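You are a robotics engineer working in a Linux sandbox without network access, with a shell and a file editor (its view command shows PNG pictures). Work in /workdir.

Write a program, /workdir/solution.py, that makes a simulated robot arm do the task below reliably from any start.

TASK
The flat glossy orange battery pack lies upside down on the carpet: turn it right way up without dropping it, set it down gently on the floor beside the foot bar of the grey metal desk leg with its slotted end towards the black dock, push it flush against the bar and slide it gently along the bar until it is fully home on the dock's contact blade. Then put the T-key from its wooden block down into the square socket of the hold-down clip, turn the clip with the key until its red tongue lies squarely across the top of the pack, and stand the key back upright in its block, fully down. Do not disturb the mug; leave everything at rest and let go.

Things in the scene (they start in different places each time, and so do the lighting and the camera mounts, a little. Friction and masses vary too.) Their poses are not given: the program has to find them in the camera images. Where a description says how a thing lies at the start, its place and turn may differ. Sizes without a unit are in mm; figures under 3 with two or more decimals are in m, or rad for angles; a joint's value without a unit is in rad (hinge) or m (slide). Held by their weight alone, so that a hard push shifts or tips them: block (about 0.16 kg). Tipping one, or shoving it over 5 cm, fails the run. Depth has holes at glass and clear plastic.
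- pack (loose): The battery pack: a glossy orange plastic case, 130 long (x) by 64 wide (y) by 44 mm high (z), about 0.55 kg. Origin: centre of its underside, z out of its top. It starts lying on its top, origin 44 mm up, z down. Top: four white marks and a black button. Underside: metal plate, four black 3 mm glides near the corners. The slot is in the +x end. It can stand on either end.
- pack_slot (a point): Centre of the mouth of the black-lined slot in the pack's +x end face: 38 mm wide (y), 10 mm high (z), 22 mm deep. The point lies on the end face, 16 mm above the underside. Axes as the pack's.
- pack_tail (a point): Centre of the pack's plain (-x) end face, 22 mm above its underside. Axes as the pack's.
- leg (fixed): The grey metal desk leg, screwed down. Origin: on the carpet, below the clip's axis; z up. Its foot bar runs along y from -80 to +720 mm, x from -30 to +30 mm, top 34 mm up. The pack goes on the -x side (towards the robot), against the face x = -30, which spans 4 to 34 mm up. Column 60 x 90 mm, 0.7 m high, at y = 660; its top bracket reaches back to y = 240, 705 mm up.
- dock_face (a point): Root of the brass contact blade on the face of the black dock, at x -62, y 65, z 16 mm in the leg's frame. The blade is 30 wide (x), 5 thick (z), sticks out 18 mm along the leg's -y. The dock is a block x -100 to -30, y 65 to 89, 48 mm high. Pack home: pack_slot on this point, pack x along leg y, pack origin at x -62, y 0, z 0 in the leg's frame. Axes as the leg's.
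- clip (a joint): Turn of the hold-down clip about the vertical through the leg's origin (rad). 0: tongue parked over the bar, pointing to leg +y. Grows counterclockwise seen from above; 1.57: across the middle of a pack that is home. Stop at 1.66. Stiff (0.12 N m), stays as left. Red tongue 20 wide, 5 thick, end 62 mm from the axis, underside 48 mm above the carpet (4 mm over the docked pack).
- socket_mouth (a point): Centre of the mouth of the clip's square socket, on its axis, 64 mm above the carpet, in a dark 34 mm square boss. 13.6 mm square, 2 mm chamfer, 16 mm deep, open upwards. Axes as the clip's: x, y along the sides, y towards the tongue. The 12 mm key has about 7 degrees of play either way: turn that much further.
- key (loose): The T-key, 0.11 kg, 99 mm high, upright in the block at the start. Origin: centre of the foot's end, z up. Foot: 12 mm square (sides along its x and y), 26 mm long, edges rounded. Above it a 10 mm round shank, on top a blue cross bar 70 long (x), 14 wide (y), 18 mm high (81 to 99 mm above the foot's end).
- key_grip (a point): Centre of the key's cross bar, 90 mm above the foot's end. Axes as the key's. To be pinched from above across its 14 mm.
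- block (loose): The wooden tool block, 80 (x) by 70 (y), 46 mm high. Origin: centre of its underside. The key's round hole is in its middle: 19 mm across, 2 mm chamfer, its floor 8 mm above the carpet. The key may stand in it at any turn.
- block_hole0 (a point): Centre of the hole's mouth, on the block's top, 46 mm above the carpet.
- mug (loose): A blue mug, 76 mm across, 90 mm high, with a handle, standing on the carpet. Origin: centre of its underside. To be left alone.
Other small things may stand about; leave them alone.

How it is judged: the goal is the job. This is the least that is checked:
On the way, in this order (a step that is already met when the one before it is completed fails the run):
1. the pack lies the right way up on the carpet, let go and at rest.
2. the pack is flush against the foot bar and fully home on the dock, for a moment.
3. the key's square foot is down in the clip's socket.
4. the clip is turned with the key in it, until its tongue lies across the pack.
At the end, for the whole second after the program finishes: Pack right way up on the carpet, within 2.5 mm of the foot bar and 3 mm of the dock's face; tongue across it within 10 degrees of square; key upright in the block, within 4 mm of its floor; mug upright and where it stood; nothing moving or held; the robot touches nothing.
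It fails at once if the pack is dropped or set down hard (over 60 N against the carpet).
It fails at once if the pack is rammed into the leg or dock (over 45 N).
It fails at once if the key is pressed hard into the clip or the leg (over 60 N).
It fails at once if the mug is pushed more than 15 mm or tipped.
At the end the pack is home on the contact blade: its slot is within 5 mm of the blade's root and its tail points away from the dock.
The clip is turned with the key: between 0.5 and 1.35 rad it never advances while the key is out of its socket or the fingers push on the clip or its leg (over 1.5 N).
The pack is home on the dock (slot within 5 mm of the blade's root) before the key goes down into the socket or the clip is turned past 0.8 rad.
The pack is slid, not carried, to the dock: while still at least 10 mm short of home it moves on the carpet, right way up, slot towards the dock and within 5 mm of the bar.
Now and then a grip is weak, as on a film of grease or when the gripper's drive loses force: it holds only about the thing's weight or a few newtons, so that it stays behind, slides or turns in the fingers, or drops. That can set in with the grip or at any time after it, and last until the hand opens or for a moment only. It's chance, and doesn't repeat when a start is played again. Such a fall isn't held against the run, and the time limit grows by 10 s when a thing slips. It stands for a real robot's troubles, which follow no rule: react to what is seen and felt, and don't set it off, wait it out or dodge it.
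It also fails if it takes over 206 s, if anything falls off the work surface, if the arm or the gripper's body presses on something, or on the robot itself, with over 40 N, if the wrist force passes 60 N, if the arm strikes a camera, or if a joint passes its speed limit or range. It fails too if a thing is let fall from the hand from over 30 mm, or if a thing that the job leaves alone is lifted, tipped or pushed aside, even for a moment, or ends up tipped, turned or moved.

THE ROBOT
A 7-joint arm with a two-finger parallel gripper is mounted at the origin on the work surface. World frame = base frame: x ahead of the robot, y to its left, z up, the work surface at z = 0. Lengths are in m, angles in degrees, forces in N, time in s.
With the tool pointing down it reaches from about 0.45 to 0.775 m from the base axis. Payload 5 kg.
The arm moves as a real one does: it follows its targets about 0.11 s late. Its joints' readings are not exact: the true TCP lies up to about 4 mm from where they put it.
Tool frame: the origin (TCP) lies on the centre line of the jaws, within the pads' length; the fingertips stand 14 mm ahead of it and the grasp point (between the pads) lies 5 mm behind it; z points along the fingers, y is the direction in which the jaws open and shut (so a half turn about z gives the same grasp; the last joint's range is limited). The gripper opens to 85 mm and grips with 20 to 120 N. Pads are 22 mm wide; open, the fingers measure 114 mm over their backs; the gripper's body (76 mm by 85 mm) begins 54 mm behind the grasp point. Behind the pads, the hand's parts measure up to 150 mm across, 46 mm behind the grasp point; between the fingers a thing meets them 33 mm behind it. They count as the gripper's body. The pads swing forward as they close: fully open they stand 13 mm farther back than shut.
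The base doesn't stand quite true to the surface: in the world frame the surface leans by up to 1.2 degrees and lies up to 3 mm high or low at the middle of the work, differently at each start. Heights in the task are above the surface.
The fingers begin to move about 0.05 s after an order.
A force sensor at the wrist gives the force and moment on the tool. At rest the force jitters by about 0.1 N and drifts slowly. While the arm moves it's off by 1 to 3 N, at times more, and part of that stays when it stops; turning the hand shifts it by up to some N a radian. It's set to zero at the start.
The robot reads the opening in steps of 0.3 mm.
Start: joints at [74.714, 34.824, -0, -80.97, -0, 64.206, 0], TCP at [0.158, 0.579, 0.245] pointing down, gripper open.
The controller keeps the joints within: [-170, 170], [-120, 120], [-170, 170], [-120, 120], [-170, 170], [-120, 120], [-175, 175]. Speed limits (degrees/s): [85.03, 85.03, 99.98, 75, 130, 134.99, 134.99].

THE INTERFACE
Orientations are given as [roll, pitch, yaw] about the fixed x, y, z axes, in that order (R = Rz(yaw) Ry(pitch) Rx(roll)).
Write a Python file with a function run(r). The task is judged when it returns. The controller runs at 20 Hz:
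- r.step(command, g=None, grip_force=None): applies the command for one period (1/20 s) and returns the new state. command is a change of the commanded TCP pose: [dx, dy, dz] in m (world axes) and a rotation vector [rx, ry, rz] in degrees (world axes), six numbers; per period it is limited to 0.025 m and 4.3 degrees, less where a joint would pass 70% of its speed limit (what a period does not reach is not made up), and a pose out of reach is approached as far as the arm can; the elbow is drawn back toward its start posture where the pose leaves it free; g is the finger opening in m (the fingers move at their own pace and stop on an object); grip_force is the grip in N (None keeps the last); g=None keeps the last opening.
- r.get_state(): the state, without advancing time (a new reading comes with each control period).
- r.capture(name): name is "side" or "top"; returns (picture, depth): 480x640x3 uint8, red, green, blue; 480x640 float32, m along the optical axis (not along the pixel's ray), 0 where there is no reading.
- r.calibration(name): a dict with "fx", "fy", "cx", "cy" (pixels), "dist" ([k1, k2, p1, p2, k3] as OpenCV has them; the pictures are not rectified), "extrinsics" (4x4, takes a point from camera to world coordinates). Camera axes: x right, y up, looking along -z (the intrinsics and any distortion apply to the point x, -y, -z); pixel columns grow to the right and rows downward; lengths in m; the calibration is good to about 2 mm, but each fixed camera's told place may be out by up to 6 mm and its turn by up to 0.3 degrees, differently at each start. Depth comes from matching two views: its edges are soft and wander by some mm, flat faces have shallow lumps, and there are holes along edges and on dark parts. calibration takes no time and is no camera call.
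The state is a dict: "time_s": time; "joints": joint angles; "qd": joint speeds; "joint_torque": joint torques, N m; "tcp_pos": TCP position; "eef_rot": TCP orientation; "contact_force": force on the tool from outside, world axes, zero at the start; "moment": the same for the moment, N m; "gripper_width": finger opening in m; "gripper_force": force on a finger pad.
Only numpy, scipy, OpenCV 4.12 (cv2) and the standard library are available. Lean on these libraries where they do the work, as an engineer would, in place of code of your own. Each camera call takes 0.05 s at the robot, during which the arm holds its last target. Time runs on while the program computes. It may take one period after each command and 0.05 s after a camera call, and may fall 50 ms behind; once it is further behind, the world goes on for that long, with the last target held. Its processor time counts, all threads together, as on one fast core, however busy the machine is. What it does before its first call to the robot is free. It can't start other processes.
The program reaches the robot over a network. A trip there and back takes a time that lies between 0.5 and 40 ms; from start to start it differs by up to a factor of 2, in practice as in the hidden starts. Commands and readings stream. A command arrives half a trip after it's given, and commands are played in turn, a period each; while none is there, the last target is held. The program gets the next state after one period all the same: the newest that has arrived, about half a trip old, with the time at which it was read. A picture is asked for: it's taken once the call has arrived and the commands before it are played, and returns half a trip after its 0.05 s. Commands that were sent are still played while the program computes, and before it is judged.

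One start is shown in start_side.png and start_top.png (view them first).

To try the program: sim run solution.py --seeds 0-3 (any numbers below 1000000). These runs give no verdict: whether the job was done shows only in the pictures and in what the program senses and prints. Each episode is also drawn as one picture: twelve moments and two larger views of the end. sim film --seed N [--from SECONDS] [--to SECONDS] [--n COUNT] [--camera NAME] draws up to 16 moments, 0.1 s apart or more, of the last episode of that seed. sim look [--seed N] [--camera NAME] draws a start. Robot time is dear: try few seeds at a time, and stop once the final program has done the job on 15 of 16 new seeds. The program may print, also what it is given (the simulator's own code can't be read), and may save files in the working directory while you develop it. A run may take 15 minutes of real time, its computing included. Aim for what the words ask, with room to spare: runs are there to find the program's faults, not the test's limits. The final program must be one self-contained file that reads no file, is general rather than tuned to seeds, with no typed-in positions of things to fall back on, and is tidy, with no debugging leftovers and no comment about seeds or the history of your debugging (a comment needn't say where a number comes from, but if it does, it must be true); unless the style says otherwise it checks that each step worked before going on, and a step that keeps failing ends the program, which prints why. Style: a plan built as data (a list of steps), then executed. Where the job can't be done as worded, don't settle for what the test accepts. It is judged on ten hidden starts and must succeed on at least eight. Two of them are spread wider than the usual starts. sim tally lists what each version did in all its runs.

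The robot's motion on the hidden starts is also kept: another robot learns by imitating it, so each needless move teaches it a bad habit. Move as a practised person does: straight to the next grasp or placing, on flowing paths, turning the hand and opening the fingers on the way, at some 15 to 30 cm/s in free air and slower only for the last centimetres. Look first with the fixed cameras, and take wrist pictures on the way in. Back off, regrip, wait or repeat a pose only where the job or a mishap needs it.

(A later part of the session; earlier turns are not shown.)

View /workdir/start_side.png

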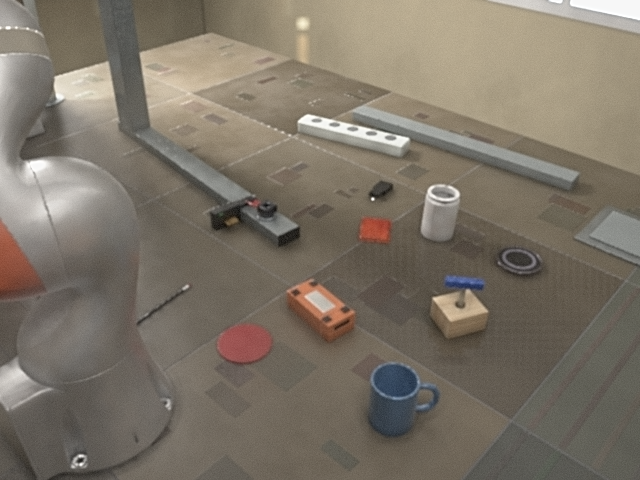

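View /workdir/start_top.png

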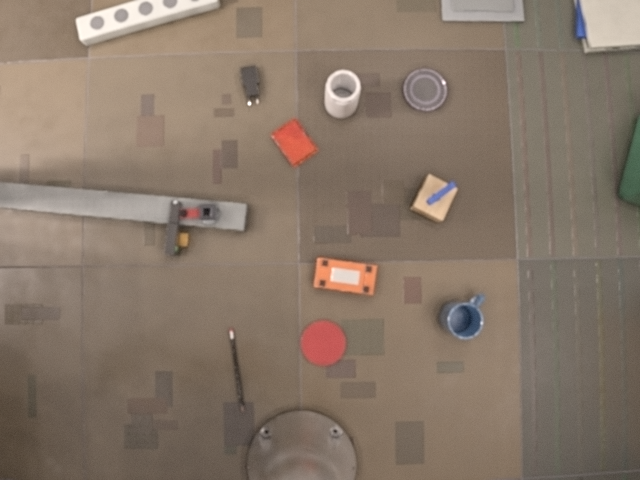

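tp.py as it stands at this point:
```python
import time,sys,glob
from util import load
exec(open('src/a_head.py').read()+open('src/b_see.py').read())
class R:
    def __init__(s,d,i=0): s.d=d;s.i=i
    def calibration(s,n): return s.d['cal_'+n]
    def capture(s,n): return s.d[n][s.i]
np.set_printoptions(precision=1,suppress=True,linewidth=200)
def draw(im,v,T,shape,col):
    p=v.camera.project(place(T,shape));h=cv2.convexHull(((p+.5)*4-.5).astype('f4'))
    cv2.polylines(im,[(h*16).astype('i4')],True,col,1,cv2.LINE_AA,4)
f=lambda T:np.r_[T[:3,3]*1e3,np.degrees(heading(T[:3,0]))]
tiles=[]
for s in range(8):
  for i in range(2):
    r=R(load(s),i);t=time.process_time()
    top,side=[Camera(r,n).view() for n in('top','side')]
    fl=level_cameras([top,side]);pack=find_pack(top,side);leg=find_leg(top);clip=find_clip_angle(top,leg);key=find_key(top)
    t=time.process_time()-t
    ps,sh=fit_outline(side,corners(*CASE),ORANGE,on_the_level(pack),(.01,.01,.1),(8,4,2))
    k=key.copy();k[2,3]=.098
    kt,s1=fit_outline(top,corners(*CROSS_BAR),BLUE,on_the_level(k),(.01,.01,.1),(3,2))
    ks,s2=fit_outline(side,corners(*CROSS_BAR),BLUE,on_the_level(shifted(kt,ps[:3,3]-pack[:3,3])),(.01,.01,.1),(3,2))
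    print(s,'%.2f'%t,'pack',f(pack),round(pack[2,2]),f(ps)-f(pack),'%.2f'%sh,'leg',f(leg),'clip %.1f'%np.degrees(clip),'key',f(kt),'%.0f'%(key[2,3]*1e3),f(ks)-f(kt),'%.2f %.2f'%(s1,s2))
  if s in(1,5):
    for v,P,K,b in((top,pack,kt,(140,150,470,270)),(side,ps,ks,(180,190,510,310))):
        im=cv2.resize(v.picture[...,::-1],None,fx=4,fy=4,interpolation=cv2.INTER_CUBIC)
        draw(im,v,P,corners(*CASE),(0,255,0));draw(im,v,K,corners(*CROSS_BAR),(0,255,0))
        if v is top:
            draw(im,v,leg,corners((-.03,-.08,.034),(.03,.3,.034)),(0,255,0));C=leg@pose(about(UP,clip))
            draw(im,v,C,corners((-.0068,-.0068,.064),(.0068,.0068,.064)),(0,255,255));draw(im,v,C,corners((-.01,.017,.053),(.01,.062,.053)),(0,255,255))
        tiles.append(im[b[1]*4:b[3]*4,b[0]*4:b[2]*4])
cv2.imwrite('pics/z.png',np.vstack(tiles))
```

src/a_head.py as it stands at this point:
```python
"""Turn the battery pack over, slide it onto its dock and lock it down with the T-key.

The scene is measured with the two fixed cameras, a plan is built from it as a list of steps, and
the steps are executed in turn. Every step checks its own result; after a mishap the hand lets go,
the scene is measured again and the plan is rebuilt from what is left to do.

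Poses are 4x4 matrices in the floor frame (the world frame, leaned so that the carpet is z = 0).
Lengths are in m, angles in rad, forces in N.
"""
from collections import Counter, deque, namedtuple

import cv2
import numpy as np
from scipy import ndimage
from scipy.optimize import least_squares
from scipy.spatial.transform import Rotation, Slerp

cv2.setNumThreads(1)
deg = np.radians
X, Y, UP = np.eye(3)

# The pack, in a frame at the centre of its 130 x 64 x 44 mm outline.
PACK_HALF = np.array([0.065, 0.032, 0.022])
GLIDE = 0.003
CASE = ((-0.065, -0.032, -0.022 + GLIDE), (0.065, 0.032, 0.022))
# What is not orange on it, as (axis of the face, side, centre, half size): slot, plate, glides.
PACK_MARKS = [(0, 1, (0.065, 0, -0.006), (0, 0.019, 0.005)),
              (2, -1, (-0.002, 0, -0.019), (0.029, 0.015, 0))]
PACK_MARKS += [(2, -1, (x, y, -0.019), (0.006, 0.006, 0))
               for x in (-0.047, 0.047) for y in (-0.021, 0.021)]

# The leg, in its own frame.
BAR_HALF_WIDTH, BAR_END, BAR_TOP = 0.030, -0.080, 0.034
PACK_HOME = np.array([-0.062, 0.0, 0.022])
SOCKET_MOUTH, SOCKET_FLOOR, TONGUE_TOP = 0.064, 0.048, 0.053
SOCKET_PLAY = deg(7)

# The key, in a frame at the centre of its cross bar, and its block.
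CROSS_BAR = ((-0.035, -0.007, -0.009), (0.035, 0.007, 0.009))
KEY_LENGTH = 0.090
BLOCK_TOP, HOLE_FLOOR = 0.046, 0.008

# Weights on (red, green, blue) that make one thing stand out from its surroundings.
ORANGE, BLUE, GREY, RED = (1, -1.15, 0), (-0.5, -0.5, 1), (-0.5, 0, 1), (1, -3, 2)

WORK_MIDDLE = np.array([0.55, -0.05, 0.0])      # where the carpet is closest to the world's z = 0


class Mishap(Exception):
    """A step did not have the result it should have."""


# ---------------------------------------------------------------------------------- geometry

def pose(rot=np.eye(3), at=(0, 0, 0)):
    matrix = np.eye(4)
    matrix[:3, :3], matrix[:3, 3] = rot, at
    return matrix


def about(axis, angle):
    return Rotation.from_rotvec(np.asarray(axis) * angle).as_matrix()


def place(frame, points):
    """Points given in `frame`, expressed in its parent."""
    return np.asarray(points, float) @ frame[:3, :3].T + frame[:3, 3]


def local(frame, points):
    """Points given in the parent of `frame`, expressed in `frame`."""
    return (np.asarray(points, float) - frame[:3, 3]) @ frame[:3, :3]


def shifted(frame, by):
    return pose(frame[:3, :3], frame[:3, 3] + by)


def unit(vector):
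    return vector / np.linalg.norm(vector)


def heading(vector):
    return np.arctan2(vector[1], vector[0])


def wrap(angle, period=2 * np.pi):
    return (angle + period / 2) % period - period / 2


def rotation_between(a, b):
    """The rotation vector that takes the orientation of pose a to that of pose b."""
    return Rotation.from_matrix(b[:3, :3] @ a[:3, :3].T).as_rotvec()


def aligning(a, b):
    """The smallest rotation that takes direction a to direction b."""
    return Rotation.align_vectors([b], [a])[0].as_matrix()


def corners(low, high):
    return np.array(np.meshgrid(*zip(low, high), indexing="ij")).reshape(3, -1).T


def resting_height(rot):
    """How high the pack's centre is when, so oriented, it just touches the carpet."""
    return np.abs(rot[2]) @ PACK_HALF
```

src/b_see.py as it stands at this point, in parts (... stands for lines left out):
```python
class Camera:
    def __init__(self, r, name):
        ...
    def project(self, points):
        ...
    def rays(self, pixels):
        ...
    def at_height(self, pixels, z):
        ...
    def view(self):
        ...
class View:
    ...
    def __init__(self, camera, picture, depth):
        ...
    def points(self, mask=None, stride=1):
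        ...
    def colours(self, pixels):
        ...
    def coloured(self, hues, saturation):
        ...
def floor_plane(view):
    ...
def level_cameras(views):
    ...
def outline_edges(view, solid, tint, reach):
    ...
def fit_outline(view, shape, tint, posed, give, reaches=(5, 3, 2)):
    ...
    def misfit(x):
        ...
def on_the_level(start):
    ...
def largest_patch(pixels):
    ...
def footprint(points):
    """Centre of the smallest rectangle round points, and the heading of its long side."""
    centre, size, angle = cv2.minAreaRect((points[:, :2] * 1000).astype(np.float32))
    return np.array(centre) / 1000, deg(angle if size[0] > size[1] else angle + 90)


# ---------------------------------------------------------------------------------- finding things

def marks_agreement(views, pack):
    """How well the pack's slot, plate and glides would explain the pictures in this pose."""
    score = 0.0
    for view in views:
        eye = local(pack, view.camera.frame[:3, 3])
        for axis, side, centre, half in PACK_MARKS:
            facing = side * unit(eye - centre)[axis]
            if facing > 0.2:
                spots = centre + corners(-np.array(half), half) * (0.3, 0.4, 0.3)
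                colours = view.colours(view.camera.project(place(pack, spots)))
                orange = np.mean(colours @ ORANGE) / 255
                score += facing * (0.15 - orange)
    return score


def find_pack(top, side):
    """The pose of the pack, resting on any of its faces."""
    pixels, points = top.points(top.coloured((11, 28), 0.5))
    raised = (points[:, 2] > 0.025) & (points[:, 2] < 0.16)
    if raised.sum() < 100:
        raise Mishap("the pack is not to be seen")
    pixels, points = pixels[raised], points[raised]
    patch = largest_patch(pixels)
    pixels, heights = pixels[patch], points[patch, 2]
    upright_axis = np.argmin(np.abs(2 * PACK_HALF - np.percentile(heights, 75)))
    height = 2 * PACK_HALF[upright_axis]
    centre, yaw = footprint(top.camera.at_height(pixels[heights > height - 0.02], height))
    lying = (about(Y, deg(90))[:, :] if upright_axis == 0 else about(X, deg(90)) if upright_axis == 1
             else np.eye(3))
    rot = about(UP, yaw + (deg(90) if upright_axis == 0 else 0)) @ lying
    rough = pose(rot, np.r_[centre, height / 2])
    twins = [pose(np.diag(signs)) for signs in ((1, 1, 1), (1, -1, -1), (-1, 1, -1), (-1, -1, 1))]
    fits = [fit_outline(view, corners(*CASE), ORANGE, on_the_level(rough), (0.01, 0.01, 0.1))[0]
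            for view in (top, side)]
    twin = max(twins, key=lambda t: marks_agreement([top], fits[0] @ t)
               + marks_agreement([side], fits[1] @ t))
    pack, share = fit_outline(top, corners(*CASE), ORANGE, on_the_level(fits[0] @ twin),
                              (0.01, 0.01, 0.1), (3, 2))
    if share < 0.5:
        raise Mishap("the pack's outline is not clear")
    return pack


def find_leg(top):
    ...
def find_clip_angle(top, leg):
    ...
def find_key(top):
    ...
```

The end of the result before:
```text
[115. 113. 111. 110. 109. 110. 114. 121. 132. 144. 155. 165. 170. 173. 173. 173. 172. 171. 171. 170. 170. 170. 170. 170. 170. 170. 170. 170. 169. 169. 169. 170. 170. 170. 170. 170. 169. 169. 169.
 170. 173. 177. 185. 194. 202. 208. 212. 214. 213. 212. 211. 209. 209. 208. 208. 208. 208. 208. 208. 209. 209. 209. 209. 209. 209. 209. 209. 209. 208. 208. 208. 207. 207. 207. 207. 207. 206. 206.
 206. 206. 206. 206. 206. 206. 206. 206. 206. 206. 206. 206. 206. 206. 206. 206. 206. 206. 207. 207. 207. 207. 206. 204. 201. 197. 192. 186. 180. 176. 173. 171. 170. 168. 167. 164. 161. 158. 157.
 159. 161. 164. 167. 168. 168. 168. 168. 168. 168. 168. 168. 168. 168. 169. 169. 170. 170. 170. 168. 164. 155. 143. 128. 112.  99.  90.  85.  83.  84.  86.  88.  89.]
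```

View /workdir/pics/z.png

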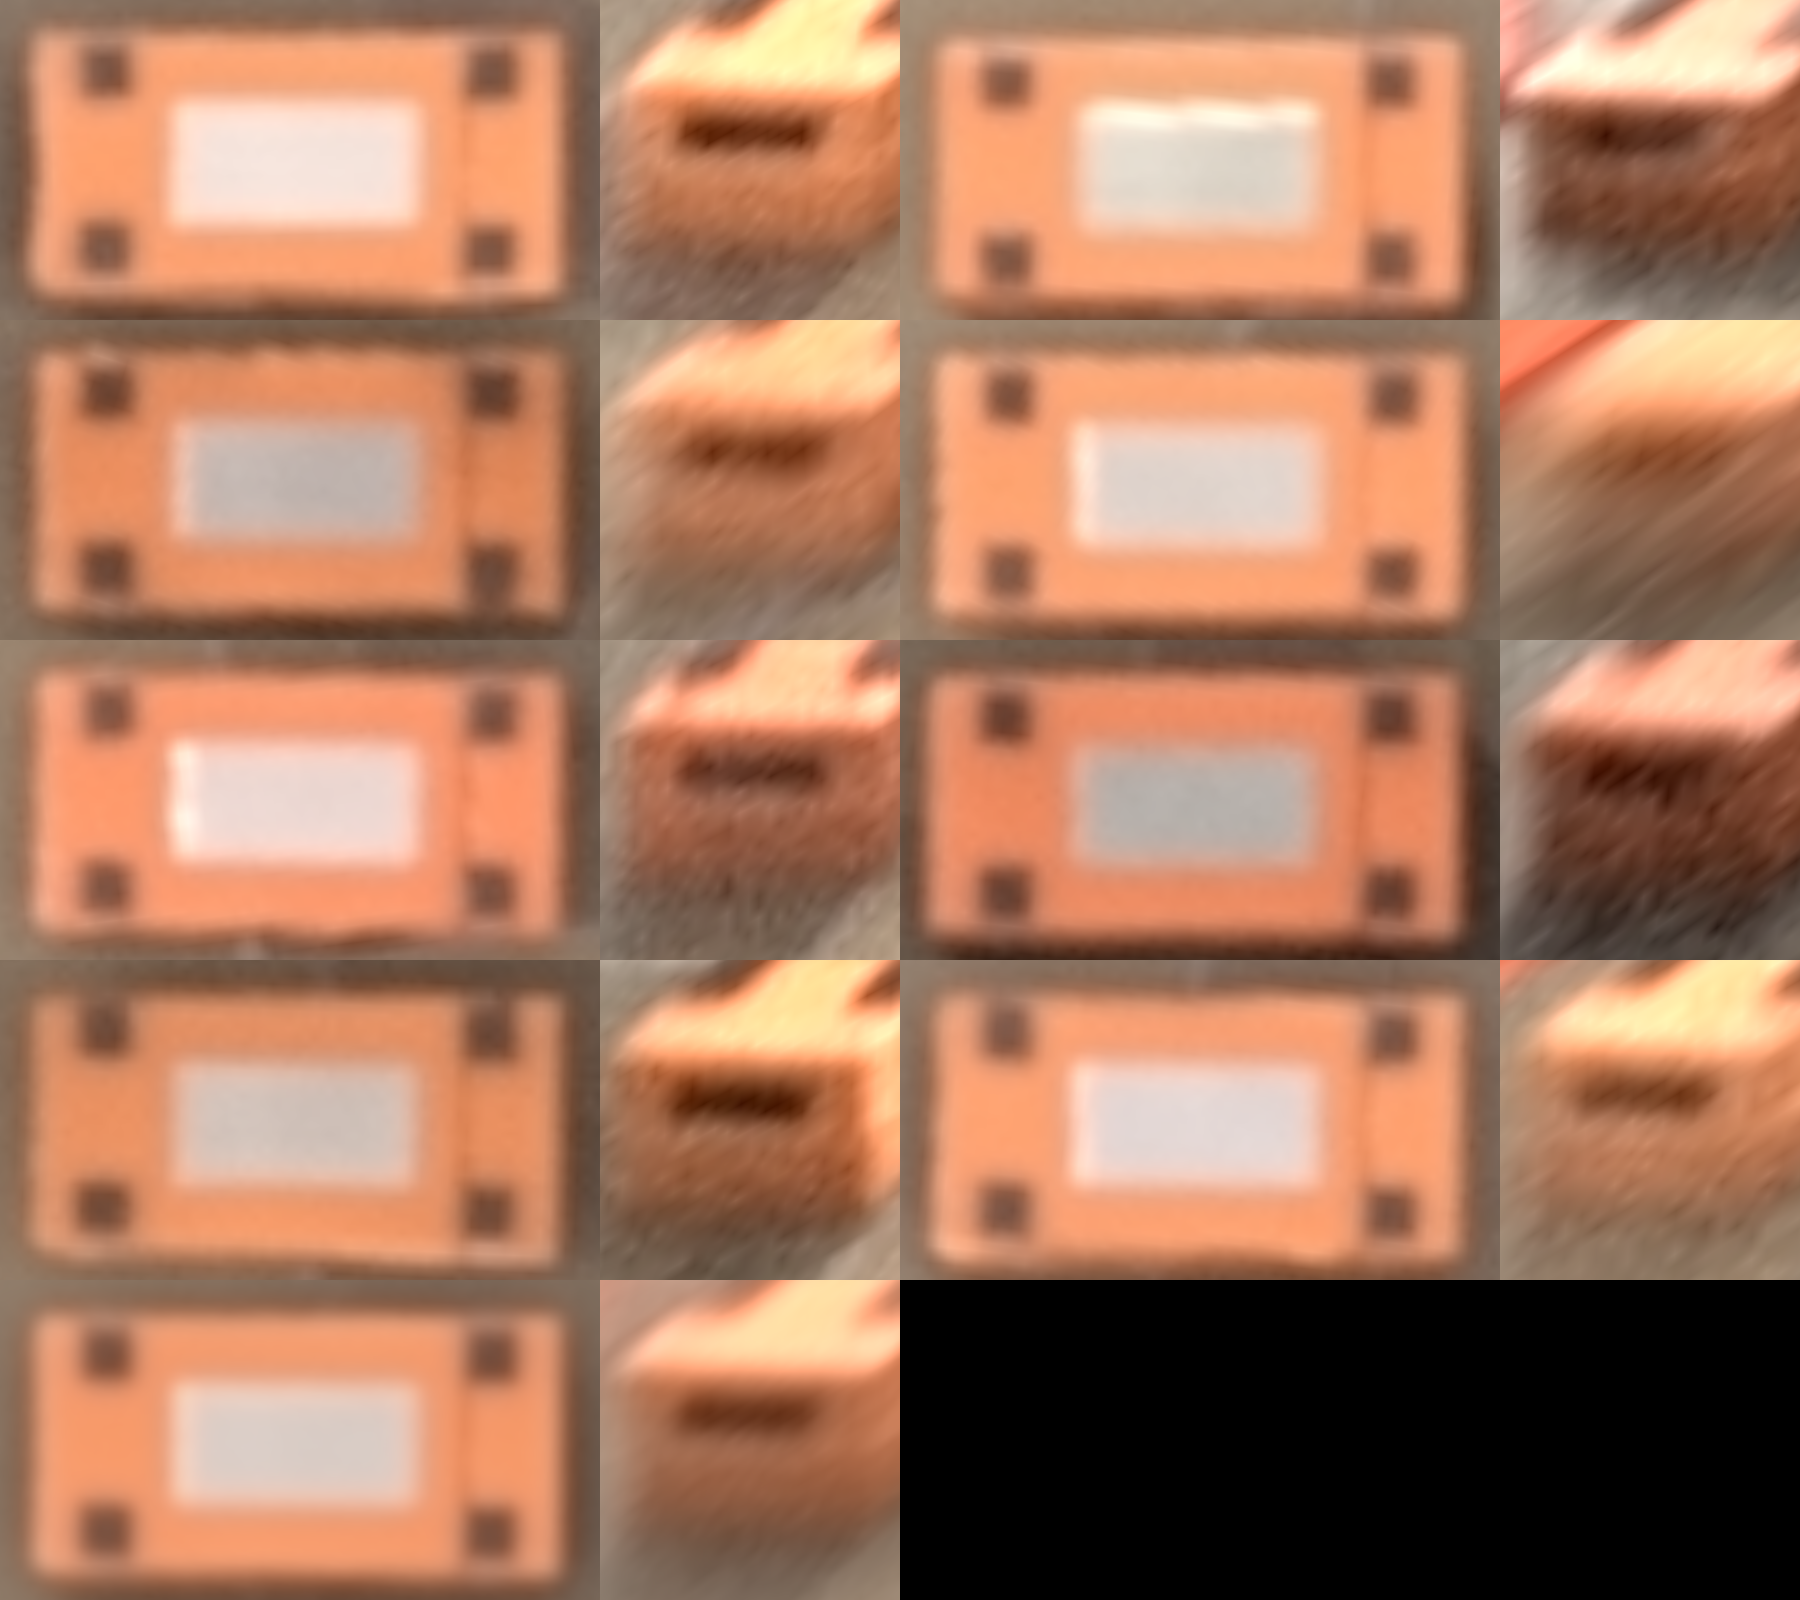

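```bash
cd /workdir; python3 - <<'E'
s=open('src/a_head.py').read()
a=s.index('# What is not orange');b=s.index('# The leg, in its own')
s=s[:a]+'''# Its dark marks: the face's normal, the ends of a line along the mark, the step from there to the
# plain case on either side, and by what share the mark is darker.
Mark = namedtuple("Mark", "normal start end step contrast")
PACK_MARKS = [Mark(X, (0.065, -0.012, -0.007), (0.065, 0.012, -0.007), 0.010 * UP, 0.25),     # slot
              Mark(-UP, (0.042, -0.012, -0.019), (0.042, 0.012, -0.019), 0.005 * X, 0.04)]    # seam
PACK_MARKS += [Mark(-UP, (x, y - 0.002, -0.021), (x, y + 0.002, -0.021), 0.011 * X, 0.25)     # glides
               for x in (-0.048, 0.048) for y in (-0.022, 0.022)]

'''+s[b:]
open('src/a_head.py','w').write(s)
s=open('src/b_see.py').read()
a=s.index('def marks_agreement');b=s.index('def find_pack')
s=s[:a]+'''def marks_agreement(view, pack):
    """Evidence for (positive) or against the pack's dark marks being where this pose puts them."""
    eye, score = local(pack, view.camera.frame[:3, 3]), 0.0
    for mark in PACK_MARKS:
        facing = unit(eye - mark.start) @ mark.normal
        if facing > 0.2:
            line = np.linspace(mark.start, mark.end, 9)
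            spots = place(pack, np.vstack([line, line + mark.step, line - mark.step]))
            on, *beside = view.colours(view.camera.project(spots))[:, 0].reshape(3, -1).mean(axis=1)
            darker = 1 - on / max(np.mean(beside), 1)
            score += facing * (np.clip(darker / mark.contrast, 0, 1) - 0.5)
    return score


'''+s[b:]
s=s.replace('marks_agreement([top]','marks_agreement(top').replace('marks_agreement([side]','marks_agreement(side')
open('src/b_see.py','w').write(s)
E
cat > src/c_arm.py <<'E'

# ---------------------------------------------------------------------------------- the arm

PERIOD = 0.05
LINKS = (0.36, 0.0, 0.42, 0.0, 0.40, 0.0, 0.285)
JOINT_AXES = (UP, Y, UP, -Y, UP, Y, UP)
JOINT_PACE = 0.6 * deg([85, 85, 100, 75, 130, 135, 135])
TURN_PACE = deg(72)
FAST, BRISK, NEAR = 0.28, 0.16, 0.06        # speeds in free air, with little room, and close up
OPEN, GRASP_POINT = 0.085, 0.005

Waypoint = namedtuple("Waypoint", "pose speed opening", defaults=(FAST, None))


def jacobian(joints):
    rot, at, axes, origins = np.eye(3), np.zeros(3), [], []
    for angle, axis, link in zip(deg(joints), JOINT_AXES, LINKS):
        axes.append(rot @ axis)
        origins.append(at)
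        rot = rot @ cv2.Rodrigues(axis * angle)[0]
        at = at + link * rot[:, 2]
    return np.vstack([np.cross(axes, at - np.array(origins)).T, np.transpose(axes)])


def hand_pose(grasp_point, pointing, jaws):
    """The TCP pose that has its grasp point there, its fingers and its jaws along those directions."""
    return pose(np.c_[np.cross(jaws, pointing), jaws, pointing], grasp_point + GRASP_POINT * pointing)


def backed(hand, distance):
    return shifted(hand, -distance * hand[:3, 2])


class Path:
    """Waypoints joined by straight moves, timed by their speeds, with the corners rounded."""
    BLEND = np.hanning(10)[1:-1] / np.hanning(10).sum()

    def __init__(self, start, waypoints):
        poses = [start] + [w.pose for w in waypoints]
        spans = [max(np.linalg.norm(b[:3, 3] - a[:3, 3]) / w.speed,
                     np.linalg.norm(rotation_between(a, b)) / TURN_PACE, 1e-3)
                 for a, b, w in zip(poses, poses[1:], waypoints)]
        knots = np.r_[0, np.cumsum(spans)] / PERIOD
        margin = len(self.BLEND) - 1
        ticks = np.clip(np.arange(-margin, np.ceil(knots[-1]) + margin + 1), 0, knots[-1])
        poses = np.array(poses)
        quats = Slerp(knots, Rotation.from_matrix(poses[:, :3, :3]))(ticks).as_quat()
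        quats[1:] *= np.cumprod(np.sign((quats[1:] * quats[:-1]).sum(axis=1)))[:, None]
        columns = [np.interp(ticks, knots, c) for c in poses[:, :3, 3].T] + list(quats.T)
        self.samples = np.array([np.convolve(c, self.BLEND, "valid") for c in columns]).T
        self.end = len(self.samples) - 1
        self.leg_starts = np.r_[0, knots[1:-1] + margin / 2]

    def at(self, tick):
        index = min(int(tick), self.end - 1)
        sample = self.samples[index] + (tick - index) * (self.samples[index + 1] - self.samples[index])
        return pose(Rotation.from_quat(sample[3:]).as_matrix(), sample[:3])


class Arm:
    def __init__(self, r, floor):
        self.r, self.floor = r, floor
        self.forces = deque(maxlen=4)
        self.read(r.get_state())
        self.target = self.tcp

    def read(self, state):
        rot = Rotation.from_euler("xyz", state["eef_rot"], degrees=True).as_matrix()
        self.tcp = np.linalg.inv(self.floor) @ pose(rot, state["tcp_pos"])
        self.force = state["contact_force"] @ self.floor[:3, :3]
        self.moment = state["moment"] @ self.floor[:3, :3]
        self.joints, self.width = state["joints"], state["gripper_width"]
        self.squeeze = state["gripper_force"]
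        self.forces.append(self.force)

    def steady_force(self):
        return np.median(self.forces, axis=0)

    def twist_to(self, target):
        lean = self.floor[:3, :3]
        return np.r_[lean @ (target[:3, 3] - self.target[:3, 3]),
                     lean @ rotation_between(self.target, target)]

    def command(self, target, opening=None, grip=None):
        """One control period, with a target close to the last one."""
        twist = self.twist_to(target)
        self.target = target
        self.read(self.r.step(np.r_[twist[:3], np.degrees(twist[3:])], opening, grip))

    def hold(self, periods):
        for _ in range(periods):
            self.command(self.target)

    def travel(self, waypoints):
        """Follows the waypoints, yielding after each period the number of the one it is heading for."""
        path, tick = Path(self.target, waypoints), 0.0
        while tick < path.end:
            twist = self.twist_to(path.at(min(tick + 1, path.end)))
            rates = np.linalg.pinv(jacobian(self.joints), 1e-3) @ twist / PERIOD
            tick = min(tick + 1 / max(1, np.max(np.abs(rates) / JOINT_PACE)), path.end)
            leg = np.searchsorted(path.leg_starts, tick) - 1
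            self.command(path.at(tick), waypoints[leg].opening)
            yield leg

    def move(self, waypoints, limit=15):
        """A move that should meet nothing."""
        free = self.steady_force()
        for _ in self.travel(waypoints):
            self.expect_free(free, limit)

    def expect_free(self, free, limit):
        if np.linalg.norm(self.force - free) > limit:
            self.give_way()
            raise Mishap("the hand met something on its way")

    def give_way(self):
        """Takes the target back to where the arm is."""
        self.command(shifted(self.target, np.clip(self.tcp[:3, 3] - self.target[:3, 3], -0.014, 0.014)))

    def touch(self, waypoints, push, limit=15):
        """A move whose last leg ends when it meets a resistance of `push`. Says whether it did."""
        along = unit(waypoints[-1].pose[:3, 3] - waypoints[-2].pose[:3, 3])
        free, feeling = self.steady_force(), 0
        for leg in self.travel(waypoints):
            feeling += leg == len(waypoints) - 1
            if feeling == 3:
                free = self.steady_force()
            if feeling and (free - self.force) @ along > (push if feeling >= 3 else push + 4):
                self.give_way()
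                return True
            self.expect_free(free, limit + (push if feeling else 0))
        return False

    def fingers(self, opening, grip=None):
        """Opens or closes the fingers and waits until they have stopped."""
        widths = []
        while len(widths) < 5 or (np.ptp(widths[-3:]) > 0.0005 and len(widths) < 40):
            self.command(self.target, opening, grip)
            widths.append(self.width)

E
cat > src/d_job.py <<'E'

# ---------------------------------------------------------------------------------- the job

LOW_LEAN = deg(35)
LANE = -0.088
FINGER_BACK, PAD_HALF, TIP = 0.0145, 0.011, 0.019


class Job:
    def __init__(self, r):
        self.top, self.side = Camera(r, "top"), Camera(r, "side")
        top, side = self.top.view(), self.side.view()
        self.arm = Arm(r, level_cameras([top, side]))
        pack = find_pack(top, side)
        seen = fit_outline(side, corners(*CASE), ORANGE, on_the_level(pack), (0.01, 0.01, 0.1), (8, 4, 2))[0]
        apart = seen[:3, 3] - pack[:3, 3]
        self.top.frame[:3, 3] += 0.4 * apart
        self.side.frame[:3, 3] -= 0.6 * apart
        self.pack, self.leg = shifted(pack, 0.4 * apart), find_leg(top)
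        self.clip = find_clip_angle(top, self.leg)
        key = find_key(top)
        key[2, 3] = HOLE_FLOOR + KEY_LENGTH
        self.key = fit_outline(top, corners(*CROSS_BAR), BLUE, on_the_level(key), (0.01, 0.01, 0.1))[0]


def edge_grasp(job, toward):
    pack = job.pack
    flat = abs(pack[2, 0]) < 0.5
    lean = LOW_LEAN if flat else np.pi / 2 - LOW_LEAN
    inward = np.abs(toward @ pack[:3, :3]) @ PACK_HALF - (0.020 if flat else 0.014)
    depth = (0.017 if flat else 0.020)
    point = pack[:3, 3] + toward * inward + UP * (resting_height(pack[:3, :3]) - depth)
    jaws = np.cross(toward, UP)
    jaws *= np.sign(jaws @ job.arm.target[:3, 1])
    return hand_pose(point, -toward * np.sin(lean) - UP * np.cos(lean), jaws)


def swing(job, goal):
    start = job.pack
    turn = rotation_between(start, goal)
    pts = []
    for s in np.linspace(0, 1, 13):
        rot = about(turn, s) @ start[:3, :3]
        at = start[:3, 3] + s * (goal[:3, 3] - start[:3, 3])
        at[2] = resting_height(rot) + 0.014
        pts.append(pose(rot, at))
    return pts


def turn_over(job, goal):
    arm = job.arm
    arm.fingers(0.0, 100)
    note('gripped', arm.width)
    hold = np.linalg.inv(job.pack) @ arm.target
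    way = [Waypoint(p @ hold, BRISK) for p in swing(job, goal)]
    ok = arm.touch(way + [Waypoint(shifted(goal, -0.012 * UP) @ hold, 0.012)], 3.5)
    arm.hold(3)
    job.pack = arm.tcp @ np.linalg.inv(hold)
    note('down', ok, job.pack[2, 3] - goal[2, 3])
    snap(job, 'down')
    job.pack = goal
    arm.fingers(0.080)


def run(r):
    job = Job(r)
    arm, leg = job.arm, job.leg
    lx, ly = leg[:3, 0], leg[:3, 1]
    g = edge_grasp(job, -job.pack[:3, 0])
    arm.move([Waypoint(backed(g, 0.13)), Waypoint(backed(g, 0.04), BRISK), Waypoint(g, NEAR)])
    turn_over(job, leg @ pose(np.c_[-UP, -X, Y] * [1, 1, 1] if np.linalg.det(np.c_[-UP, -X, Y]) > 0 else np.c_[-UP, X, Y], (LANE, -0.175, 0.065)))
    g = edge_grasp(job, job.pack[:3, 2])
    turn = rotation_between(arm.target, g)
    mid = pose(about(turn, 0.5) @ arm.target[:3, :3], (arm.target[:3, 3] + g[:3, 3]) / 2 + 0.02 * UP)
    arm.move([Waypoint(mid, BRISK, OPEN), Waypoint(g, BRISK)])
    turn_over(job, leg @ pose(about(UP, np.pi / 2), (LANE, -0.050, 0.022)))
    jaws = lx * np.sign(lx @ arm.target[:3, 1])
    tip = lambda x, y, z: hand_pose(place(leg, (x, y, z + TIP)), -UP, jaws)
    x0 = LANE - 0.032 - FINGER_BACK - 0.012
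    x1 = -0.094 - FINGER_BACK
    ok = arm.touch([Waypoint(backed(arm.target, 0.06), BRISK), Waypoint(tip(x0, -0.05, 0.075), FAST, 0.0),
                    Waypoint(tip(x0, -0.05, 0.02), BRISK), Waypoint(tip(x1 - 0.010, -0.05, 0.02), 0.04),
                    Waypoint(tip(x1 + 0.012, -0.05, 0.02), 0.010)], 5)
    arm.hold(3)
    dx = local(leg, arm.tcp[:3, 3])[0] - x1
    note('flush', ok, dx)
    snap(job, 'flush')
    y0, y1 = -0.115 - PAD_HALF - 0.016, -0.065 - PAD_HALF
    x1 += dx
    xc = -0.066 + dx
    ok = arm.touch([Waypoint(tip(x1 - 0.014, -0.055, 0.02), NEAR), Waypoint(tip(x1 - 0.014, y0 - 0.005, 0.02), BRISK),
                    Waypoint(tip(xc - 0.001, y0 - 0.005, 0.02), BRISK, 0.018), Waypoint(tip(xc - 0.001, y0 + 0.008, 0.02), NEAR),
                    Waypoint(tip(xc, y1 - 0.026, 0.02), 0.04),
                    Waypoint(tip(xc + 0.001, y1 + 0.012, 0.02), 0.012)], 10)
    arm.hold(3)
    dy = local(leg, arm.tcp[:3, 3])[1] - y1
    note('home', ok, dy)
    snap(job, 'home')
    fix = dx * lx + dy * ly
    leg = job.leg = shifted(leg, fix)
    key = shifted(job.key, fix)
    yaw = wrap(heading(key[:3, 0]) - deg(10), np.pi) + deg(10)
    down = lambda p, a: hand_pose(np.asarray(p), -UP, about(UP, a) @ -Y)
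    g = down(key[:3, 3], yaw)
    arm.move([Waypoint(shifted(arm.target, -0.012 * ly + 0.01 * UP), NEAR), Waypoint(shifted(arm.target, -0.04 * ly + 0.09 * UP)),
              Waypoint(backed(g, 0.06), FAST, 0.045), Waypoint(backed(g, 0.02), BRISK), Waypoint(g, NEAR)])
    snap(job, 'prekey')
    arm.fingers(0.0, 60)
    note('key', arm.width)
    snap(job, 'key')
    a0 = heading(lx) + job.clip
    a0 = yaw - deg(45) + wrap(a0 - yaw + deg(45), np.pi / 2)
    over = lambda z, a=a0: down(place(leg, (0, 0, z + KEY_LENGTH)), a)
    arm.move([Waypoint(backed(g, 0.04), 0.1), Waypoint(backed(g, 0.085), BRISK), Waypoint(over(0.095)), Waypoint(over(0.074), BRISK)])
    arm.hold(3)
    snap(job, 'hover')
    ok = arm.touch([Waypoint(over(0.072), NEAR), Waypoint(over(0.040), 0.012)], 6)
    arm.hold(3)
    z = arm.tcp[2, 3] + GRASP_POINT - KEY_LENGTH
    note('insert', ok, z)
    snap(job, 'in')
    if z < 0.056:
        a1 = a0 + np.pi / 2 - job.clip + SOCKET_PLAY
        arm.move([Waypoint(over(z + 0.002), NEAR), Waypoint(over(z + 0.002, a1))], 25)
        arm.hold(3)
        arm.move([Waypoint(over(z + 0.002, a1 - deg(5))), Waypoint(over(0.07, a1 - deg(5)), NEAR)], 25)
    ok = arm.touch([Waypoint(shifted(arm.target, 0.025 * UP), BRISK), Waypoint(backed(g, 0.085)), Waypoint(backed(g, 0.048), BRISK), Waypoint(backed(g, 0.03), 0.02),
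               Waypoint(backed(g, 0.006), NEAR), Waypoint(backed(g, -0.010), 0.012)], 4)
    note('back', ok, arm.tcp[2, 3] - g[2, 3])
    arm.fingers(0.045)
    arm.move([Waypoint(backed(arm.target, 0.07), BRISK)])
    snap(job, 'end')
E
cat > src/z_dev.py <<'E'

import pickle, time as _time
LOG={'steps':[],'notes':[],'snaps':[],'caps':[]}
class Spy:
    def __init__(s,r): s.r=r; s.cum=np.zeros(3); s.t=0
    def step(s,c,g=None,f=None):
        if 'inject' in globals(): g,f=inject(s,g,f)
        st=s.r.step(c,g,f); s.cum=s.cum+np.array(c[:3]); s.t=st['time_s']
        LOG['steps'].append((st,np.array(c),g,s.cum)); return st
    def get_state(s):
        st=s.r.get_state(); LOG.setdefault('s0',st); return st
    def capture(s,n):
        v=s.r.capture(n); LOG['caps'].append((s.t,n,v)); return v
    def calibration(s,n):
        LOG['cal_'+n]=c=s.r.calibration(n); return c
def note(*a):
    a=[np.round(x*1e3,1) if isinstance(x,(float,np.ndarray)) else x for x in a]
    print('%.2f'%SPY.t,*a); LOG['notes'].append((SPY.t,a))
def snap(job,name):
    LOG['snaps'].append((name,job.arm.tcp,job.pack,job.leg,job.top.frame.copy(),job.side.frame.copy(),job.top.view().picture,job.side.view().picture))
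_run=run
def run(r):
    global SPY
    SPY=Spy(r)
    try: _run(SPY)
    finally: pickle.dump(LOG,open('/workdir/data/log_%d.pkl'%int(_time.time()*1000),'wb'))
E
cat > go.sh <<'E'
#!/bin/bash
# usage: go.sh seed...   (runs the logging build)
cd /workdir; cat src/a_head.py src/b_see.py src/c_arm.py src/d_job.py src/z_dev.py $EXTRA > dev.py
for s in "$@"; do sim run dev.py --seeds $s; mv data/log_1*.pkl data/L$s.pkl; done
E
chmod +x go.sh; python3 tp.py | cut -c1-50
cat > tj.py <<'E'
exec(open('src/a_head.py').read()+open('src/c_arm.py').read())
print(jacobian([74.714, 34.824, -0, -80.97, -0, 64.206, 0]).round(3))
E
python3 tj.py
```

```text
0 0.29 pack [541.5 -89.5  22.  -91.7] -1 [-0.9 -2.
0 0.31 pack [542.6 -89.   22.  -92. ] -1 [-3.8 -4.
1 0.24 pack [591.   41.5  22.  -85.2] -1 [ 2.7 -7.
1 0.26 pack [590.8  41.5  22.  -85.4] -1 [ 3.3 -6.
2 0.26 pack [453.   79.   22.  -71.5] -1 [-1.7  3.
2 0.22 pack [453.3  78.9  22.  -71.3] -1 [-2.8  3.
3 0.29 pack [586.1 -12.2  22.  -64.7] -1 [-4.7  0.
3 0.17 pack [585.6 -12.8  22.  -64.6] -1 [-3.3  0.
4 0.22 pack [484.7 -17.2  22.  -96.7] -1 [-0.4 -4.
4 0.20 pack [484.7 -17.6  22.  -96.6] -1 [-0.5 -3.
5 0.21 pack [ 539.4 -126.6   22.   -84.3] -1 [-1. 
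5 0.20 pack [ 539.6 -126.3   22.   -84.7] -1 [-1. 
6 0.22 pack [528.7   2.1  22.  -86.8] -1 [ 4.   6.
6 0.23 pack [528.6   2.3  22.  -86.8] -1 [ 4.1  5.
7 0.24 pack [576.4  -8.5  22.  -82.4] -1 [ 3.7  6.
7 0.23 pack [577.6  -9.6  22.  -82.2] -1 [ 1.6  8.
[[-0.579 -0.03  -0.538  0.121 -0.248 -0.075 -0.   ]
 [ 0.158 -0.11   0.147  0.443  0.068 -0.275  0.   ]
 [ 0.    -0.6    0.     0.36   0.    -0.     0.   ]
 [ 0.    -0.965  0.151  0.965  0.237 -0.965  0.   ]
 [ 0.     0.264  0.551 -0.264  0.869  0.264  0.   ]
 [ 1.     0.     0.821  0.    -0.435  0.    -1.   ]]
```

```bash
cd /workdir; time ./go.sh 0; ls pics
```

```text
seed 0: stopped at 4.86 s: the program stopped with an error, or used up its computing time (4.86 s, 0.12 s of it while the program computed)
  peaks (forces smoothed over 0.04 s; joint_speed as a share of its limit): {'wrist_N': 15.73, 'joint_speed': 0.28}
  printed:
    Traceback (most recent call last):
      File "/workdir/dev.py", line 674, in run
        try: _run(SPY)
             ~~~~^^^^^
      File "/workdir/dev.py", line 588, in run
        turn_over(job, leg @ pose(np.c_[-UP, -X, Y] * [1, 1, 1] if np.linalg.det(np.c_[-UP, -X, Y]) > 0 else np.c_[-UP, X, Y], (LANE, -0.175, 0.065)))
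        ~~~~~~~~~^^^^^^^^^^^^^^^^^^^^^^^^^^^^^^^^^^^^^^^^^^^^^^^^^^^^^^^^^^^^^^^^^^^^^^^^^^^^^^^^^^^^^^^^^^^^^^^^^^^^^^^^^^^^^^^^^^^^^^^^^^^^^^^^^^^^^
      File "/workdir/dev.py", line 573, in turn_over
        ok = arm.touch(way + [Waypoint(shifted(goal, -0.012 * UP) @ hold, 0.012)], 3.5)
      File "/workdir/dev.py", line 508, in touch
        self.expect_free(free, limit + (push if feeling else 0))
        ~~~~~~~~~~~~~~~~^^^^^^^^^^^^^^^^^^^^^^^^^^^^^^^^^^^^^^^^
      File "/workdir/dev.py", line 491, in expect_free
        raise Mishap("the hand met something on its way")
    program.Mishap: the hand met something on its way
    4.65 gripped 62.9
seed 0 drawn, picture: /workdir/pics/film_9_0.png
1 run
film_9_0.png
look_1.png
look_2.png
m_side.png
m_top.png
z.png
z2.png

real	0m13.064s
user	0m0.053s
sys	0m0.003s
```

```bash
cd /workdir; cat > lg.py <<'E'
import pickle,sys,numpy as np
np.set_printoptions(precision=1,suppress=True,linewidth=220,floatmode='fixed')
L=pickle.load(open(f'data/L{sys.argv[1]}.pkl','rb'));a,b=map(float,sys.argv[2:4]);k=int(sys.argv[4]) if len(sys.argv)>4 else 1
for st,c,g,cum in L['steps'][::k]:
    if a<=st['time_s']<=b: print('%.2f'%st['time_s'],st['tcp_pos']*1e3,'err',(L['s0']['tcp_pos']+cum-st['tcp_pos'])*1e3,'F',st['contact_force'],'M',st['moment']*100,'w %.1f %.0f'%(st['gripper_width']*1e3,st['gripper_force']))
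E
python3 lg.py 0 0 3.5 4;python3 lg.py 0 3.5 5
```

View /workdir/pics/film_9_0.png

```text
0.30 [158.2 578.8 245.3] err [ 0.2 -0.3 -0.1] F [-0.0  0.0 -0.0] M [ 0.4  0.4 -0.3] w 85.5 0
0.50 [161.0 574.6 244.4] err [ 10.2 -14.4  -2.9] F [-1.3  1.5  0.6] M [ 8.0  6.1 -0.0] w 85.5 0
0.70 [182.8 543.8 238.0] err [ 19.0 -27.3  -5.6] F [-1.4  0.5  0.1] M [ 7.4  0.9 -0.4] w 85.5 0
0.90 [214.2 499.1 228.7] err [ 19.2 -27.8  -5.7] F [-0.8 -0.6 -0.5] M [10.0 -1.5  0.2] w 85.5 0
1.10 [245.8 453.9 219.4] err [ 19.2 -27.8  -5.7] F [-0.1  0.0 -0.6] M [15.3 -2.0 -0.2] w 85.5 0
1.30 [277.4 408.6 210.0] err [ 19.2 -27.8  -5.7] F [-1.5 -0.2 -0.8] M [20.4 -1.7  0.0] w 85.5 0
1.50 [309.0 363.4 200.6] err [ 19.2 -27.9  -5.7] F [ 0.1  0.9 -0.7] M [26.4 -2.7 -0.3] w 85.5 0
1.70 [340.6 318.1 191.2] err [ 19.2 -27.9  -5.7] F [-0.3  0.1 -0.8] M [30.8 -2.7 -0.6] w 85.5 0
1.90 [372.2 272.9 181.8] err [ 19.2 -27.9  -5.7] F [ 0.1 -0.3 -0.8] M [35.2 -2.6 -0.2] w 85.5 0
2.10 [403.8 227.6 172.4] err [ 19.2 -27.9  -5.7] F [-0.7 -0.0 -0.0] M [40.4 -2.8 -0.5] w 85.5 0
2.30 [435.5 182.4 163.1] err [ 19.2 -27.9  -5.7] F [-0.5  0.8 -0.2] M [46.6 -2.7  0.1] w 85.5 0
2.50 [467.1 137.2 153.7] err [ 19.2 -27.9  -5.7] F [-1.1 -0.3 -1.5] M [50.7 -3.0 -0.3] w 85.5 0
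2.70 [498.7  91.9 144.3] err [ 19.3 -27.9  -5.7] F [-0.7  0.5 -2.1] M [55.7 -2.3 -1.0] w 85.5 0
2.90 [529.2  47.5 134.4] err [ 12.8 -22.4  -9.1] F [ 0.5 -1.6 -0.5] M [56.4 -5.1  1.5] w 85.5 0
3.10 [544.1  16.2 116.2] err [  0.7 -12.0 -15.6] F [ 0.7 -0.1 -0.7] M [58.5 -5.1  2.0] w 85.5 0
3.30 [544.5  -2.8  90.4] err [ -0.5 -11.0 -16.1] F [-0.5 -0.9 -1.6] M [62.7 -1.5 -1.1] w 85.5 0
3.50 [543.8 -20.0  65.2] err [ -0.3  -7.8 -11.5] F [-0.3 -0.6 -2.6] M [62.4 -1.1 -1.1] w 85.5 0
3.50 [543.8 -20.0  65.2] err [ -0.3  -7.8 -11.5] F [-0.3 -0.6 -2.6] M [62.4 -1.1 -1.1] w 85.5 0
3.55 [543.6 -23.4  60.2] err [-0.2 -6.5 -9.5] F [-0.4 -1.5 -2.7] M [62.3 -1.6 -1.1] w 85.5 0
3.60 [543.5 -26.3  55.9] err [-0.1 -5.4 -7.9] F [-1.1 -0.7 -2.7] M [62.7 -2.0 -1.0] w 85.5 0
3.65 [543.4 -28.7  52.4] err [-0.1 -4.7 -6.9] F [-1.0 -0.9 -2.3] M [62.5 -1.8 -0.8] w 85.5 0
3.70 [543.3 -30.8  49.4] err [-0.1 -4.3 -6.4] F [-0.7 -0.9 -1.5] M [63.0 -2.1 -0.9] w 85.5 0
3.75 [543.2 -32.6  46.7] err [-0.1 -4.2 -6.2] F [-0.7 -0.5 -1.7] M [63.2 -1.3 -0.8] w 85.5 0
3.80 [543.2 -34.3  44.1] err [-0.1 -4.1 -6.1] F [-0.4 -0.8 -1.2] M [62.6 -1.9 -0.8] w 85.5 0
3.85 [543.1 -36.0  41.6] err [-0.1 -4.1 -6.1] F [-0.3 -0.6 -1.3] M [62.5 -1.6  0.1] w 85.5 0
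3.90 [543.1 -37.7  39.1] err [-0.1 -4.2 -6.1] F [-0.5 -0.8 -1.9] M [62.6 -1.9 -0.6] w 85.5 0
3.95 [543.0 -39.3  36.7] err [-0.1 -4.2 -6.1] F [-0.7 -0.1 -1.6] M [62.6 -1.0 -1.3] w 85.5 0
4.00 [543.0 -41.0  34.2] err [-0.1 -4.1 -5.9] F [-1.2 -0.1 -1.5] M [62.7 -1.3 -1.3] w 85.5 0
4.05 [542.9 -42.7  31.8] err [-0.1 -3.7 -5.5] F [-0.6 -0.5 -1.3] M [62.3 -1.7 -0.4] w 85.5 0
4.10 [542.8 -44.3  29.4] err [-0.1 -3.2 -4.7] F [-0.5 -0.8 -1.5] M [62.2 -1.7 -0.9] w 85.5 0
4.15 [542.8 -45.7  27.3] err [-0.1 -2.5 -3.6] F [-0.6 -1.0 -1.8] M [62.6 -1.2 -1.0] w 85.5 0
4.20 [542.7 -46.9  25.6] err [ 0.0 -1.7 -2.4] F [-0.4 -1.0 -1.5] M [62.5 -1.1 -0.9] w 85.5 0
4.25 [542.6 -47.7  24.3] err [ 0.0 -1.0 -1.4] F [-0.6 -1.0 -1.6] M [62.2 -1.6 -0.8] w 85.5 0
4.30 [542.6 -48.3  23.6] err [ 0.1 -0.4 -0.7] F [-0.5 -0.8 -1.6] M [62.5 -2.2 -0.8] w 85.5 0
4.35 [542.6 -48.5  23.2] err [ 0.1 -0.2 -0.3] F [-0.6 -0.7 -1.8] M [62.6 -1.6 -0.4] w 85.5 0
4.40 [542.6 -48.6  23.0] err [ 0.1 -0.1 -0.1] F [-0.8 -0.5 -1.7] M [62.6 -2.3 -0.1] w 82.9 0
4.45 [542.6 -48.6  23.0] err [ 0.1 -0.1 -0.0] F [-0.6 -0.4 -1.6] M [63.0 -1.7 -1.0] w 76.6 0
4.50 [542.6 -48.6  22.9] err [ 0.1 -0.1  0.0] F [-0.6 -0.5 -1.6] M [63.0 -1.5 -0.8] w 69.7 0
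4.55 [542.5 -48.7  23.0] err [ 0.2 -0.0 -0.0] F [-4.5 12.5 52.6] M [-343.2  109.9  -54.1] w 63.1 96
4.60 [542.7 -48.8  23.3] err [ 0.0  0.1 -0.4] F [-2.9  2.2 11.7] M [-40.5  54.4 -36.0] w 62.9 107
4.65 [542.7 -48.8  23.3] err [-0.0  0.0 -0.4] F [-3.1  2.7 12.3] M [-35.4  58.2 -38.6] w 62.9 107
4.70 [542.7 -48.7  23.3] err [-0.0  0.0 -0.2] F [-3.2  2.6 12.3] M [-35.3  59.0 -38.9] w 62.9 107
4.75 [542.7 -48.7  23.3] err [-0.0  0.0  0.7] F [-2.6  1.6  9.7] M [-20.0  48.1 -32.6] w 62.9 107
4.80 [542.7 -48.8  23.5] err [-0.1  0.3  2.8] F [-0.5 -1.5 -3.2] M [66.4  2.2  1.8] w 62.9 109
4.85 [542.5 -48.7  23.9] err [ 0.2 -0.1 -0.5] F [-0.6 -0.8 -7.8] M [150.6  -5.0  -1.5] w 62.9 110
```

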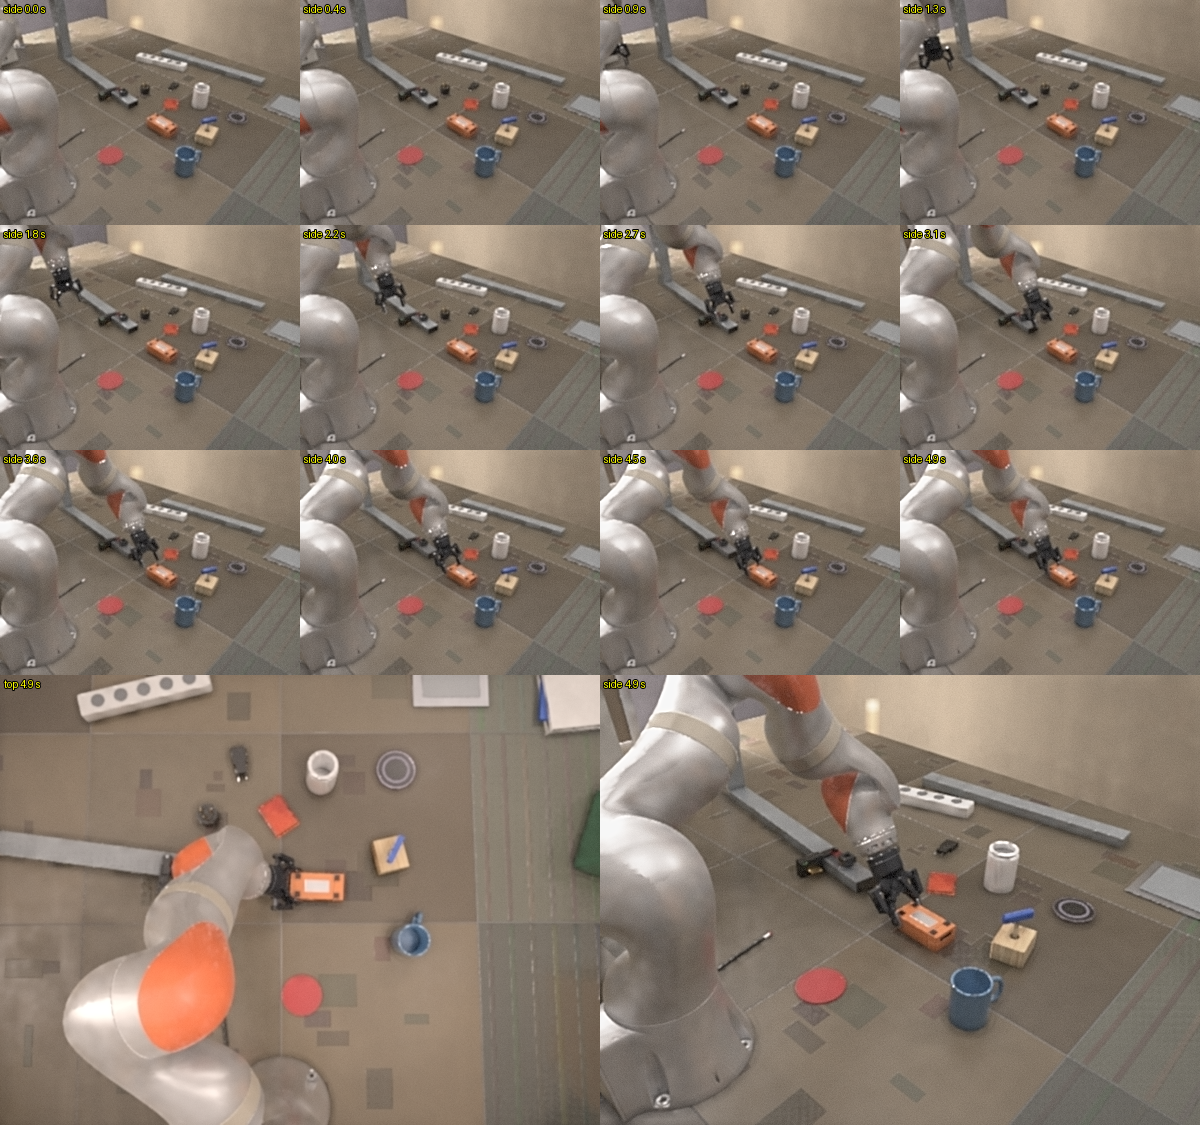

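```bash
cd /workdir; python3 - <<'E'
s=open('src/d_job.py').read()
s=s.replace("""    arm.fingers(0.0, 100)
    note""","""    free = arm.steady_force()
    arm.fingers(0.0, 20)
    for grip in (40, 60, 80):
        arm.command(shifted(arm.target, 0.0003 * UP), grip=grip)
    note""").replace("0.012)], 3.5)","0.012)], 3.5, 25)").replace("arm.fingers(0.0, 60)","arm.fingers(0.0, 20)\n    for grip in (35, 50):\n        arm.command(shifted(arm.target, 0.0003 * UP), grip=grip)")
open('src/d_job.py','w').write(s)
E
./go.sh 0
```

```text
seed 0: stopped at 18.27 s: the program stopped with an error, or used up its computing time (18.27 s, 0.12 s of it while the program computed)
  peaks (forces smoothed over 0.04 s; joint_speed as a share of its limit): {'wrist_N': 27.15, 'joint_speed': 0.7}
  printed:
    Traceback (most recent call last):
      File "/workdir/dev.py", line 679, in run
        try: _run(SPY)
             ~~~~^^^^^
      File "/workdir/dev.py", line 611, in run
        ok = arm.touch([Waypoint(tip(x1 - 0.014, -0.055, 0.02), NEAR), Waypoint(tip(x1 - 0.014, y0 - 0.005, 0.02), BRISK),
      File "/workdir/dev.py", line 508, in touch
        self.expect_free(free, limit + (push if feeling else 0))
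        ~~~~~~~~~~~~~~~~^^^^^^^^^^^^^^^^^^^^^^^^^^^^^^^^^^^^^^^^
      File "/workdir/dev.py", line 491, in expect_free
        raise Mishap("the hand met something on its way")
    program.Mishap: the hand met something on its way
    4.81 gripped 63.1
    7.66 down True 5.4
    10.96 gripped 62.6
    13.41 down True 9.2
    17.86 flush True 0.2
seed 0 drawn, picture: /workdir/pics/film_10_0.png
1 run
```

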